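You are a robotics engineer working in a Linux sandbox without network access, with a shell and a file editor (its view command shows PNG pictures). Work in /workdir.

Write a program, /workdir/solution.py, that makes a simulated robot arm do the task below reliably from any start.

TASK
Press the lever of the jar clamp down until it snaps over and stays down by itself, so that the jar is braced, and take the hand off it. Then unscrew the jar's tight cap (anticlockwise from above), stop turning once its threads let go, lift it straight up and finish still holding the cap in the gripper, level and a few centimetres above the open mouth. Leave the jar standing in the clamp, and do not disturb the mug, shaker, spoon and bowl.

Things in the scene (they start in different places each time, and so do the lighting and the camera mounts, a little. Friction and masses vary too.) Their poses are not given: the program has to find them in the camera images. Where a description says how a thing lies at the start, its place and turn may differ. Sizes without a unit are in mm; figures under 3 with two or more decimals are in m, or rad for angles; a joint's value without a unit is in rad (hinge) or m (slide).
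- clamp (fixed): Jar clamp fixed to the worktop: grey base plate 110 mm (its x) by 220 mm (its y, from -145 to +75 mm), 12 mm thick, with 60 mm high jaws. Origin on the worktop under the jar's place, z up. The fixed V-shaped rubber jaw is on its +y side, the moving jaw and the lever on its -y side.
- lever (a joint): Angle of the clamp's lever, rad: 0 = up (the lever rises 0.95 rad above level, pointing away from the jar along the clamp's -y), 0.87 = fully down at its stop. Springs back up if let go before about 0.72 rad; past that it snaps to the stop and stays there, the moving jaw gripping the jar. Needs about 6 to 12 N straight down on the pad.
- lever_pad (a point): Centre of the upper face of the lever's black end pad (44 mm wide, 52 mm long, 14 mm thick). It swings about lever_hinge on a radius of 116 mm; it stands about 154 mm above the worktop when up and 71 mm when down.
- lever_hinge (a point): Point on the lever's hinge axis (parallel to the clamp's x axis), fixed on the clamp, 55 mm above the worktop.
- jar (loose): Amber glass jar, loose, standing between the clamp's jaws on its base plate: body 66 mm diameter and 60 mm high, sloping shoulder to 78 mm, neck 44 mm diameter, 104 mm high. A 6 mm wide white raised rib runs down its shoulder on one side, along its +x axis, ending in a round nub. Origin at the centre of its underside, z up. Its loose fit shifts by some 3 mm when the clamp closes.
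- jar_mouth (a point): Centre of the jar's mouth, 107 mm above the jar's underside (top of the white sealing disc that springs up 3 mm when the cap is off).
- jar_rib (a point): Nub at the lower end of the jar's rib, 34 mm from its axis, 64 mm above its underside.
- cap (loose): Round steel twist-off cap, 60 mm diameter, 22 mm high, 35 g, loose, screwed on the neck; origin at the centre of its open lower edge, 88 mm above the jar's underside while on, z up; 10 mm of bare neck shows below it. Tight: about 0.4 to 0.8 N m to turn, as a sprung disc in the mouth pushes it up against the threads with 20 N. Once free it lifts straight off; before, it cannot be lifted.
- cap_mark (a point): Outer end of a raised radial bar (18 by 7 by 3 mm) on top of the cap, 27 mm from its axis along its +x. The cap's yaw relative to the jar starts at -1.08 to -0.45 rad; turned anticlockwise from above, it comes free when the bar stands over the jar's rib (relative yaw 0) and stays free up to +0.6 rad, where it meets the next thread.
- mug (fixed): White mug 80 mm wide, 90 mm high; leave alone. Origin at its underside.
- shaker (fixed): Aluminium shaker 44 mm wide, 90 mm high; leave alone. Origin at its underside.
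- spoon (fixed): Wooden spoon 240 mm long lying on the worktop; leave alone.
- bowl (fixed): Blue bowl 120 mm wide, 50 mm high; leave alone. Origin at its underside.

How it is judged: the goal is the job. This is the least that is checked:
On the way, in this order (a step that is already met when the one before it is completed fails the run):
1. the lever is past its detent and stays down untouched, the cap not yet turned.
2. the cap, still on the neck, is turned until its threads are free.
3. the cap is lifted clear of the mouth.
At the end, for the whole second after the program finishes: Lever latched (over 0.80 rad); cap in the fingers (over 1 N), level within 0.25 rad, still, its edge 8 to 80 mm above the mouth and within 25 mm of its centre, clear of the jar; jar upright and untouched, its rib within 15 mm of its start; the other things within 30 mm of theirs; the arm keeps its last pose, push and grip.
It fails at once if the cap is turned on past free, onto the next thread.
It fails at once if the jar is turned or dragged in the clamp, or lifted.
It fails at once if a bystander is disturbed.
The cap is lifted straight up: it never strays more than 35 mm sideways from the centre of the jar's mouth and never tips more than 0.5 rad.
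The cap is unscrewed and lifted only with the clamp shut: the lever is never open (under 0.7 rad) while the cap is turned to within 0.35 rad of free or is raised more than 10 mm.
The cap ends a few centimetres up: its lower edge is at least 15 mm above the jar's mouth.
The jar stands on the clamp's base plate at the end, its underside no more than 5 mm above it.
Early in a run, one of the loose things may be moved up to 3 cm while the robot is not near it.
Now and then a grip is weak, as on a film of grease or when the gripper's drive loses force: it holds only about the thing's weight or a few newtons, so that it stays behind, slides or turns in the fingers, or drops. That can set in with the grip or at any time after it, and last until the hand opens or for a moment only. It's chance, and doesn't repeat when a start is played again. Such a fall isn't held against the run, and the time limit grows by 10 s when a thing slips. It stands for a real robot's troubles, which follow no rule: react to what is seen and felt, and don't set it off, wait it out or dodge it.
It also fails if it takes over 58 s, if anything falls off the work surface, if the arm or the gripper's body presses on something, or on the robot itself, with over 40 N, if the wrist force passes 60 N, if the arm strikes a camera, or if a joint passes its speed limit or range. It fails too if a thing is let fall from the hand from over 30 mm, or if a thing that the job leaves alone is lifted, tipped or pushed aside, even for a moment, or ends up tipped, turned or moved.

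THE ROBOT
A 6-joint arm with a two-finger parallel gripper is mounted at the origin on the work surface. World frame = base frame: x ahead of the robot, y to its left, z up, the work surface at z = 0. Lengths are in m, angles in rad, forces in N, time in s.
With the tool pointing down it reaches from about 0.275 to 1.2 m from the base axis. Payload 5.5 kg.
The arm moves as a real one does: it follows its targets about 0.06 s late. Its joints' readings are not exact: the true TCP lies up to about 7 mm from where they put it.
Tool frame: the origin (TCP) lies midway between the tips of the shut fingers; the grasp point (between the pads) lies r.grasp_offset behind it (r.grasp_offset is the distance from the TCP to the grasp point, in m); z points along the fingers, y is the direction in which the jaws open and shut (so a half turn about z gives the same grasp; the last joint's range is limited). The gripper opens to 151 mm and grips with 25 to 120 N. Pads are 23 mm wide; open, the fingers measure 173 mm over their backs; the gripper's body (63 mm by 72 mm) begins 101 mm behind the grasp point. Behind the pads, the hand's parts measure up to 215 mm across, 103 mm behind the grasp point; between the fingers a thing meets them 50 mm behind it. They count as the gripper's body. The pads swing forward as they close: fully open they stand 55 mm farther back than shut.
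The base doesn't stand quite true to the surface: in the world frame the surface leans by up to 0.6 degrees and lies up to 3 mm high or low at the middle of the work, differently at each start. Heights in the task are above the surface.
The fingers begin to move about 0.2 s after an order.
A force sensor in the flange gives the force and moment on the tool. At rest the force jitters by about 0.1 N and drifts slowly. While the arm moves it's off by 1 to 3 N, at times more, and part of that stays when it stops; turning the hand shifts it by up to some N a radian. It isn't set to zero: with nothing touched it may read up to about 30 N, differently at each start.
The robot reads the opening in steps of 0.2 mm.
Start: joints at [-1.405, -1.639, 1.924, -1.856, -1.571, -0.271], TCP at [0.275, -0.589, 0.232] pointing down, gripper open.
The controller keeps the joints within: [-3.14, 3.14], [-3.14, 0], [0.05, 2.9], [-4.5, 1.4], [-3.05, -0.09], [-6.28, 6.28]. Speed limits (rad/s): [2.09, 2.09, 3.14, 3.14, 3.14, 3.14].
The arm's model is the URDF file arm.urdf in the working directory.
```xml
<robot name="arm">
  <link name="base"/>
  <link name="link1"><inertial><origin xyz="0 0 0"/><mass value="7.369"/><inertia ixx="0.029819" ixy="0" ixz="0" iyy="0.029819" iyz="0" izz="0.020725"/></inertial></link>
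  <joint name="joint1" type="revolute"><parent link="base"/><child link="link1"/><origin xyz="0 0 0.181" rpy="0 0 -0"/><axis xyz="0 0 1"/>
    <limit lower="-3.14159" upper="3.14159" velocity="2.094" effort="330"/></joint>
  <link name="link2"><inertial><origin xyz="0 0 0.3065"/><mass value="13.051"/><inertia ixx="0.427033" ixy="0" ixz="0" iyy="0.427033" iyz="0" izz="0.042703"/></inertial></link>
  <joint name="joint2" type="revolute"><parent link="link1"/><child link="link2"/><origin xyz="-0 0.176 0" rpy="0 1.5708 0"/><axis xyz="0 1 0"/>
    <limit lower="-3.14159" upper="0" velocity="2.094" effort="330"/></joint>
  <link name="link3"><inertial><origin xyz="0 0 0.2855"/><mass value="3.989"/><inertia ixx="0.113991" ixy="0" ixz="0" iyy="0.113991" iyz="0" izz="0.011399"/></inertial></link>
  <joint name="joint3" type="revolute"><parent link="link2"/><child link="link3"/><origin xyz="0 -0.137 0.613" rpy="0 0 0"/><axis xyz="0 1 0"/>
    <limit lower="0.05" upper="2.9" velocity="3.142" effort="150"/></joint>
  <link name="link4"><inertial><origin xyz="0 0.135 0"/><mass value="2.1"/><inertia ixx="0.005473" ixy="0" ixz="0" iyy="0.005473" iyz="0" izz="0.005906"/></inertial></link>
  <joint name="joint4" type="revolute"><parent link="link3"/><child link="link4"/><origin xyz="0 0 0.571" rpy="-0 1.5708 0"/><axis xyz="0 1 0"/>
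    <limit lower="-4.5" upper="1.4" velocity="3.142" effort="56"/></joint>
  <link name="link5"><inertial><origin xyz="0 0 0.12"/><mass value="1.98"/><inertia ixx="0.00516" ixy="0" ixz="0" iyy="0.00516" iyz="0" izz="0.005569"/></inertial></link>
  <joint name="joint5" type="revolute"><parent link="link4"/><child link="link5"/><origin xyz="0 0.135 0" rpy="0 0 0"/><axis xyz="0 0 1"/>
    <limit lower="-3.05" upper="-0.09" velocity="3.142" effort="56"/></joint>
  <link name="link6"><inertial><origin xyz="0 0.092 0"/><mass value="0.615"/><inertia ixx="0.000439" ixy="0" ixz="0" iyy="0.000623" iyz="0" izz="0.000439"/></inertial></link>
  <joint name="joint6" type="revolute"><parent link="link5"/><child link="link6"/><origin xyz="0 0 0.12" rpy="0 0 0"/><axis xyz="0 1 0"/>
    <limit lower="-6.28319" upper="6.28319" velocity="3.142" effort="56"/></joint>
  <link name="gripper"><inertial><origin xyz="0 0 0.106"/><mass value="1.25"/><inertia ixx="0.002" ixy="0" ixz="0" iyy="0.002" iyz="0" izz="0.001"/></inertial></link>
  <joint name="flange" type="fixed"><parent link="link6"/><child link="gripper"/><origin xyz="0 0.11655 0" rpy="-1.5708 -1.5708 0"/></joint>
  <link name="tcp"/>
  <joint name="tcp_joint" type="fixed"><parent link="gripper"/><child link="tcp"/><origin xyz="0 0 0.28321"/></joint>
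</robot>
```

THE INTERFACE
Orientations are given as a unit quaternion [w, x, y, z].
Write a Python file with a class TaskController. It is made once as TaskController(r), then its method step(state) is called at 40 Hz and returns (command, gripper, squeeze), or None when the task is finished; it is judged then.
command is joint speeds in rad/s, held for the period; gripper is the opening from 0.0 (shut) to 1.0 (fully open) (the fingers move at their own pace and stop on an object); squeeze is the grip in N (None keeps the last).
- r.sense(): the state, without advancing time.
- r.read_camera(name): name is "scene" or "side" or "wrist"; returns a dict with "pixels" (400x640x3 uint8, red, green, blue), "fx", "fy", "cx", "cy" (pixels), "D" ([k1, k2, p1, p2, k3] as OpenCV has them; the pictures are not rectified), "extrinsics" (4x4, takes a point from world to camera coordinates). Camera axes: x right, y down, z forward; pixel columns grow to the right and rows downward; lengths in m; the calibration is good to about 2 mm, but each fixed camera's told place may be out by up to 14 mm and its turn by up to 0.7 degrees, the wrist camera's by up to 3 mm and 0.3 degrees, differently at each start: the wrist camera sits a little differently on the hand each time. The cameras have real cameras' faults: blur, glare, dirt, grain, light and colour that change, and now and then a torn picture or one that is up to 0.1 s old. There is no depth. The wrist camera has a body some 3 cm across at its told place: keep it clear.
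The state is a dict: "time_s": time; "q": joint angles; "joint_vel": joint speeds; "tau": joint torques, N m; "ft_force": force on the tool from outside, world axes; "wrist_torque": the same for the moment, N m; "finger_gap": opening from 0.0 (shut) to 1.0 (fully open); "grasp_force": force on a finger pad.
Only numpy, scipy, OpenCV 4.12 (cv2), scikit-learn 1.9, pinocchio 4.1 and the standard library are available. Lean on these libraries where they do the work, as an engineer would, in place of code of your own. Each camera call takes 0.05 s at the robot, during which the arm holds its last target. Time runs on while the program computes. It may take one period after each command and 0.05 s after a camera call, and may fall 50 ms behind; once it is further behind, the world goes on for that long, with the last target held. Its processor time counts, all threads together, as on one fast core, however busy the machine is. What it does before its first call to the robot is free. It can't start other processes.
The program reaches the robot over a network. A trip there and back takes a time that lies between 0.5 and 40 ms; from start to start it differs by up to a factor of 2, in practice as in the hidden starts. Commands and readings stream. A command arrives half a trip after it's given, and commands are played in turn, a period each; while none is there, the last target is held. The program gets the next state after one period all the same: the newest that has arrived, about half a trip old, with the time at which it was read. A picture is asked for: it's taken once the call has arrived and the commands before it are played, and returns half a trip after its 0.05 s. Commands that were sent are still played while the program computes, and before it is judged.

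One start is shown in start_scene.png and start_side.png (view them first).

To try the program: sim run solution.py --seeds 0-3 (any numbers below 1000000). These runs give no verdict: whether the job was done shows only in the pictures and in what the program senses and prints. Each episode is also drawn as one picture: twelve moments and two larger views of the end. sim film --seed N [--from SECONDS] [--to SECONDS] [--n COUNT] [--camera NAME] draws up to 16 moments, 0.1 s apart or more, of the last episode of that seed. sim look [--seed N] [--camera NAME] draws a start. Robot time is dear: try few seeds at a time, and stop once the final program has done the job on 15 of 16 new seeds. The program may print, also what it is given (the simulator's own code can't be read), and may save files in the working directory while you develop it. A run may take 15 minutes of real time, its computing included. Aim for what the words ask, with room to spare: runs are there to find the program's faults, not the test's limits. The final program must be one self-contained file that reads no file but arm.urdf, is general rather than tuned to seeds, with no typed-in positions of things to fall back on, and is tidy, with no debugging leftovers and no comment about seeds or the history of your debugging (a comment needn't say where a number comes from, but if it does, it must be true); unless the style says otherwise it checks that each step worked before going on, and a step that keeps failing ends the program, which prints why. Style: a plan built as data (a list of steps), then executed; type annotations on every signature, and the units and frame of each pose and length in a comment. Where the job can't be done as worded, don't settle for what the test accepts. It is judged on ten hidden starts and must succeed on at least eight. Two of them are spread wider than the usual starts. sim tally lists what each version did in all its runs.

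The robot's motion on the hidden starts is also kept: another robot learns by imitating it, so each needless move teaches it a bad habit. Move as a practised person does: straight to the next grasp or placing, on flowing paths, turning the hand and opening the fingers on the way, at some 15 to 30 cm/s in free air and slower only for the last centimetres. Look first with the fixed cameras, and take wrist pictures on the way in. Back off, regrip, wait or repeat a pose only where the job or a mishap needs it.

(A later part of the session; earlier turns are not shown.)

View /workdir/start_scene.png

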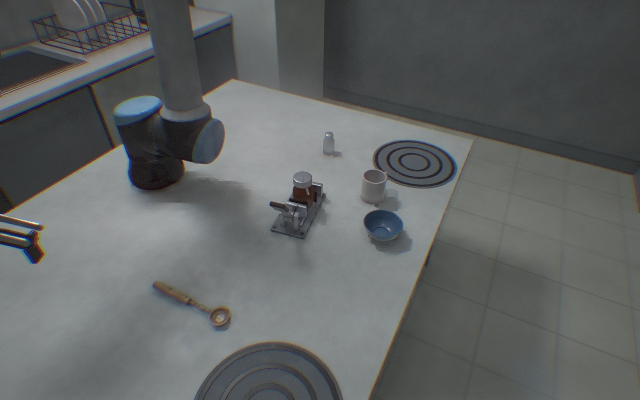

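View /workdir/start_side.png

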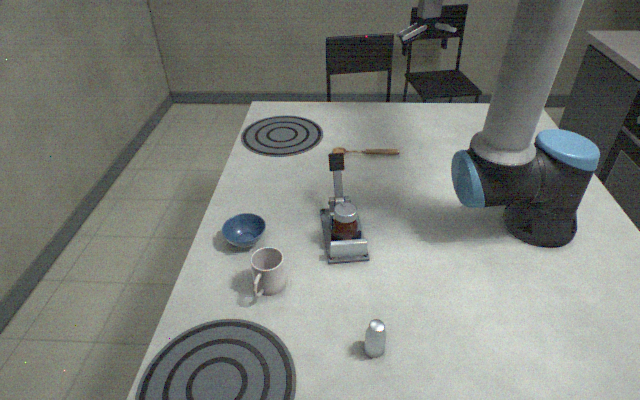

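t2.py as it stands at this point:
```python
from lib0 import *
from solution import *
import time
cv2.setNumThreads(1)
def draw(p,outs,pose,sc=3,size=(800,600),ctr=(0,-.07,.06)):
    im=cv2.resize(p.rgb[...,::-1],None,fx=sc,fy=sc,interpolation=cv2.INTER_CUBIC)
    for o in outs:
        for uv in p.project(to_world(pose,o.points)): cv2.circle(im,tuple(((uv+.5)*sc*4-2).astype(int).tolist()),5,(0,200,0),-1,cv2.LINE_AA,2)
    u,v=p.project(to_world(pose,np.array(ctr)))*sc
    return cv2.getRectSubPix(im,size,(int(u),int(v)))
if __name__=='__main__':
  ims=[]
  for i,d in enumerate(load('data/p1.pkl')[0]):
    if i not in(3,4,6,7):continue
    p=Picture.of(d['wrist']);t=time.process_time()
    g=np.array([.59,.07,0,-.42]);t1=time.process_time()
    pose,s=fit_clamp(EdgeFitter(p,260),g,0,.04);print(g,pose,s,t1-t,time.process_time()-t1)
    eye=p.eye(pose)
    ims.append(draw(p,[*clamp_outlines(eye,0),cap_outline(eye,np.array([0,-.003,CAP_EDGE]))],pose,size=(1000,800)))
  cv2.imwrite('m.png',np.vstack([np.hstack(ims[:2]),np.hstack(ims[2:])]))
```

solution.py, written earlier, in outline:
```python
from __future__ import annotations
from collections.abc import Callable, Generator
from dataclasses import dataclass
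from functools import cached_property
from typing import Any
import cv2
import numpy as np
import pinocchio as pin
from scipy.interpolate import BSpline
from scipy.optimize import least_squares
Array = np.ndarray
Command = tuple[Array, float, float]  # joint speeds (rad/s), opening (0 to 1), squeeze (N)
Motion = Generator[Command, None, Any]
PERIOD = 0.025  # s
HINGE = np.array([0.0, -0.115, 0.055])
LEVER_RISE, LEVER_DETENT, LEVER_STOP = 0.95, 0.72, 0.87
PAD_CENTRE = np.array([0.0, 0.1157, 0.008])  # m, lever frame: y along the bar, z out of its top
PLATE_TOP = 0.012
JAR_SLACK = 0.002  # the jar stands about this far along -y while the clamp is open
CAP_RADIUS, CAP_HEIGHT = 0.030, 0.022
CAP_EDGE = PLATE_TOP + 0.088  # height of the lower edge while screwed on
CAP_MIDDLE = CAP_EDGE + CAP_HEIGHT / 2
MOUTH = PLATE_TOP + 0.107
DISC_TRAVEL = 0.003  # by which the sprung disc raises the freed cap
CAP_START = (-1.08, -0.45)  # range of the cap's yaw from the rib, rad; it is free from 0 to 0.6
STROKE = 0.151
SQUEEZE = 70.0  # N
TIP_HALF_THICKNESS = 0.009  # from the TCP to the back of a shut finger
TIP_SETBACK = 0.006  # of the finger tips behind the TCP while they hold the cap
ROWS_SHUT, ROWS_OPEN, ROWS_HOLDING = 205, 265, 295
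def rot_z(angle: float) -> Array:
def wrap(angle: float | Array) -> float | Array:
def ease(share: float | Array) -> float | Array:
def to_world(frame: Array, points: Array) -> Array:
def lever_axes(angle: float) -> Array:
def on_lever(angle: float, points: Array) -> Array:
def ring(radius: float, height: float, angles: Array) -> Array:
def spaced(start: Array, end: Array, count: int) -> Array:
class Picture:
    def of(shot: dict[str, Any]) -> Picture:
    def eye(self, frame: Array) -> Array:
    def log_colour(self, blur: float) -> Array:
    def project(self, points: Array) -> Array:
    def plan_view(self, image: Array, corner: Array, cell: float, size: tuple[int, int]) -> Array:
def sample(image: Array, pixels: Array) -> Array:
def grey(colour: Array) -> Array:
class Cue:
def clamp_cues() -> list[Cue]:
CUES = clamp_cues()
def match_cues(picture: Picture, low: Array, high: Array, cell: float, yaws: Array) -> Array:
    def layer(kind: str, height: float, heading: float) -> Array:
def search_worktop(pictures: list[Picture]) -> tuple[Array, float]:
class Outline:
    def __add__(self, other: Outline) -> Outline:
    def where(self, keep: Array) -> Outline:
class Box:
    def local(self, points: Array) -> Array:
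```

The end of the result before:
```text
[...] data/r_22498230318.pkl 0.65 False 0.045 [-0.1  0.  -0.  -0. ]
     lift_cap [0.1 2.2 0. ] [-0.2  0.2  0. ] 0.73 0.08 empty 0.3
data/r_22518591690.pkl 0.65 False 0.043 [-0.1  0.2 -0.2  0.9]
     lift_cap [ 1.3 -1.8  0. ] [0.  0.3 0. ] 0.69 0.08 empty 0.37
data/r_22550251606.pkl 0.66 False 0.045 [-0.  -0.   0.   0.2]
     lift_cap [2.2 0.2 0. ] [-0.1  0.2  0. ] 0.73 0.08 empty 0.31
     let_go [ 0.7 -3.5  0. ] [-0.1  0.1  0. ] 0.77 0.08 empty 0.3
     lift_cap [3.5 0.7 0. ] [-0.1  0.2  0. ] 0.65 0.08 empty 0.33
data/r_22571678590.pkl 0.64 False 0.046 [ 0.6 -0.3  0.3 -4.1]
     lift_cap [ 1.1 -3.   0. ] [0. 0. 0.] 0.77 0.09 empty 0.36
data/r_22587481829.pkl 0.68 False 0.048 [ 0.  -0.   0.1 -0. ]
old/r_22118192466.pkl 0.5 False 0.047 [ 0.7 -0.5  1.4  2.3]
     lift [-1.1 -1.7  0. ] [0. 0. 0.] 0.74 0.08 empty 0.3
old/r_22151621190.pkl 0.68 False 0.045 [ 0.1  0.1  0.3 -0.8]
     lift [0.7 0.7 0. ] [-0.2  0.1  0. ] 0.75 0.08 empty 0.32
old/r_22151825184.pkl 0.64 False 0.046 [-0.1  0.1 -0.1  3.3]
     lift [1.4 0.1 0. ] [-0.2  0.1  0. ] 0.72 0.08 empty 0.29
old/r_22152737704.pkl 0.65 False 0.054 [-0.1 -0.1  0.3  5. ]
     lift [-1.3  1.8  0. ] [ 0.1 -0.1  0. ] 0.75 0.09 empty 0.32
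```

```bash
cd /workdir; cat > t7.py <<'E'
from t2 import *
import solution as S
def outl(eye,lean):
    turn=pin.exp3(lean);level=cap_outline(eye@turn,np.zeros(3));return Outline(level.points@turn.T,level.tangents@turn.T)
V=[]
for f in sorted(glob.glob('old/r_*')+glob.glob('data/r_*')):
    P=pickle.load(open(f,'rb'))['pics']
    for c in P:
        if c['caller'] in('lift','lift_cap','level_cap','let_go'):
            V.append((Picture.of(c),c['pose'][:3]+[0,0,.02] if c['caller']!='let_go' else to_world(c['clamp'],(0,0,.114)),c))
if __name__=='__main__':
  ims=[]
  for q,ex,c in V:
    F=EdgeFitter(q,295);m,l,s=fit_loose_cap(F,ex,.012);pose=np.append(m,0)
    print(l,round(s,2),((m-ex)@rot_z(c['pose'][3])*1e3).round(1))
    ims.append(draw(q,[outl(q.eye(pose),l)],pose,sc=3,size=(400,400),ctr=(0,0,0)))
  ims+=[ims[0]*0]*(-len(ims)%4)
  cv2.imwrite('m.png',np.vstack([np.hstack(ims[i:i+4]) for i in range(0,len(ims),4)]))
E
OMP_NUM_THREADS=1 python t7.py >/dev/null
```

View /workdir/m.png

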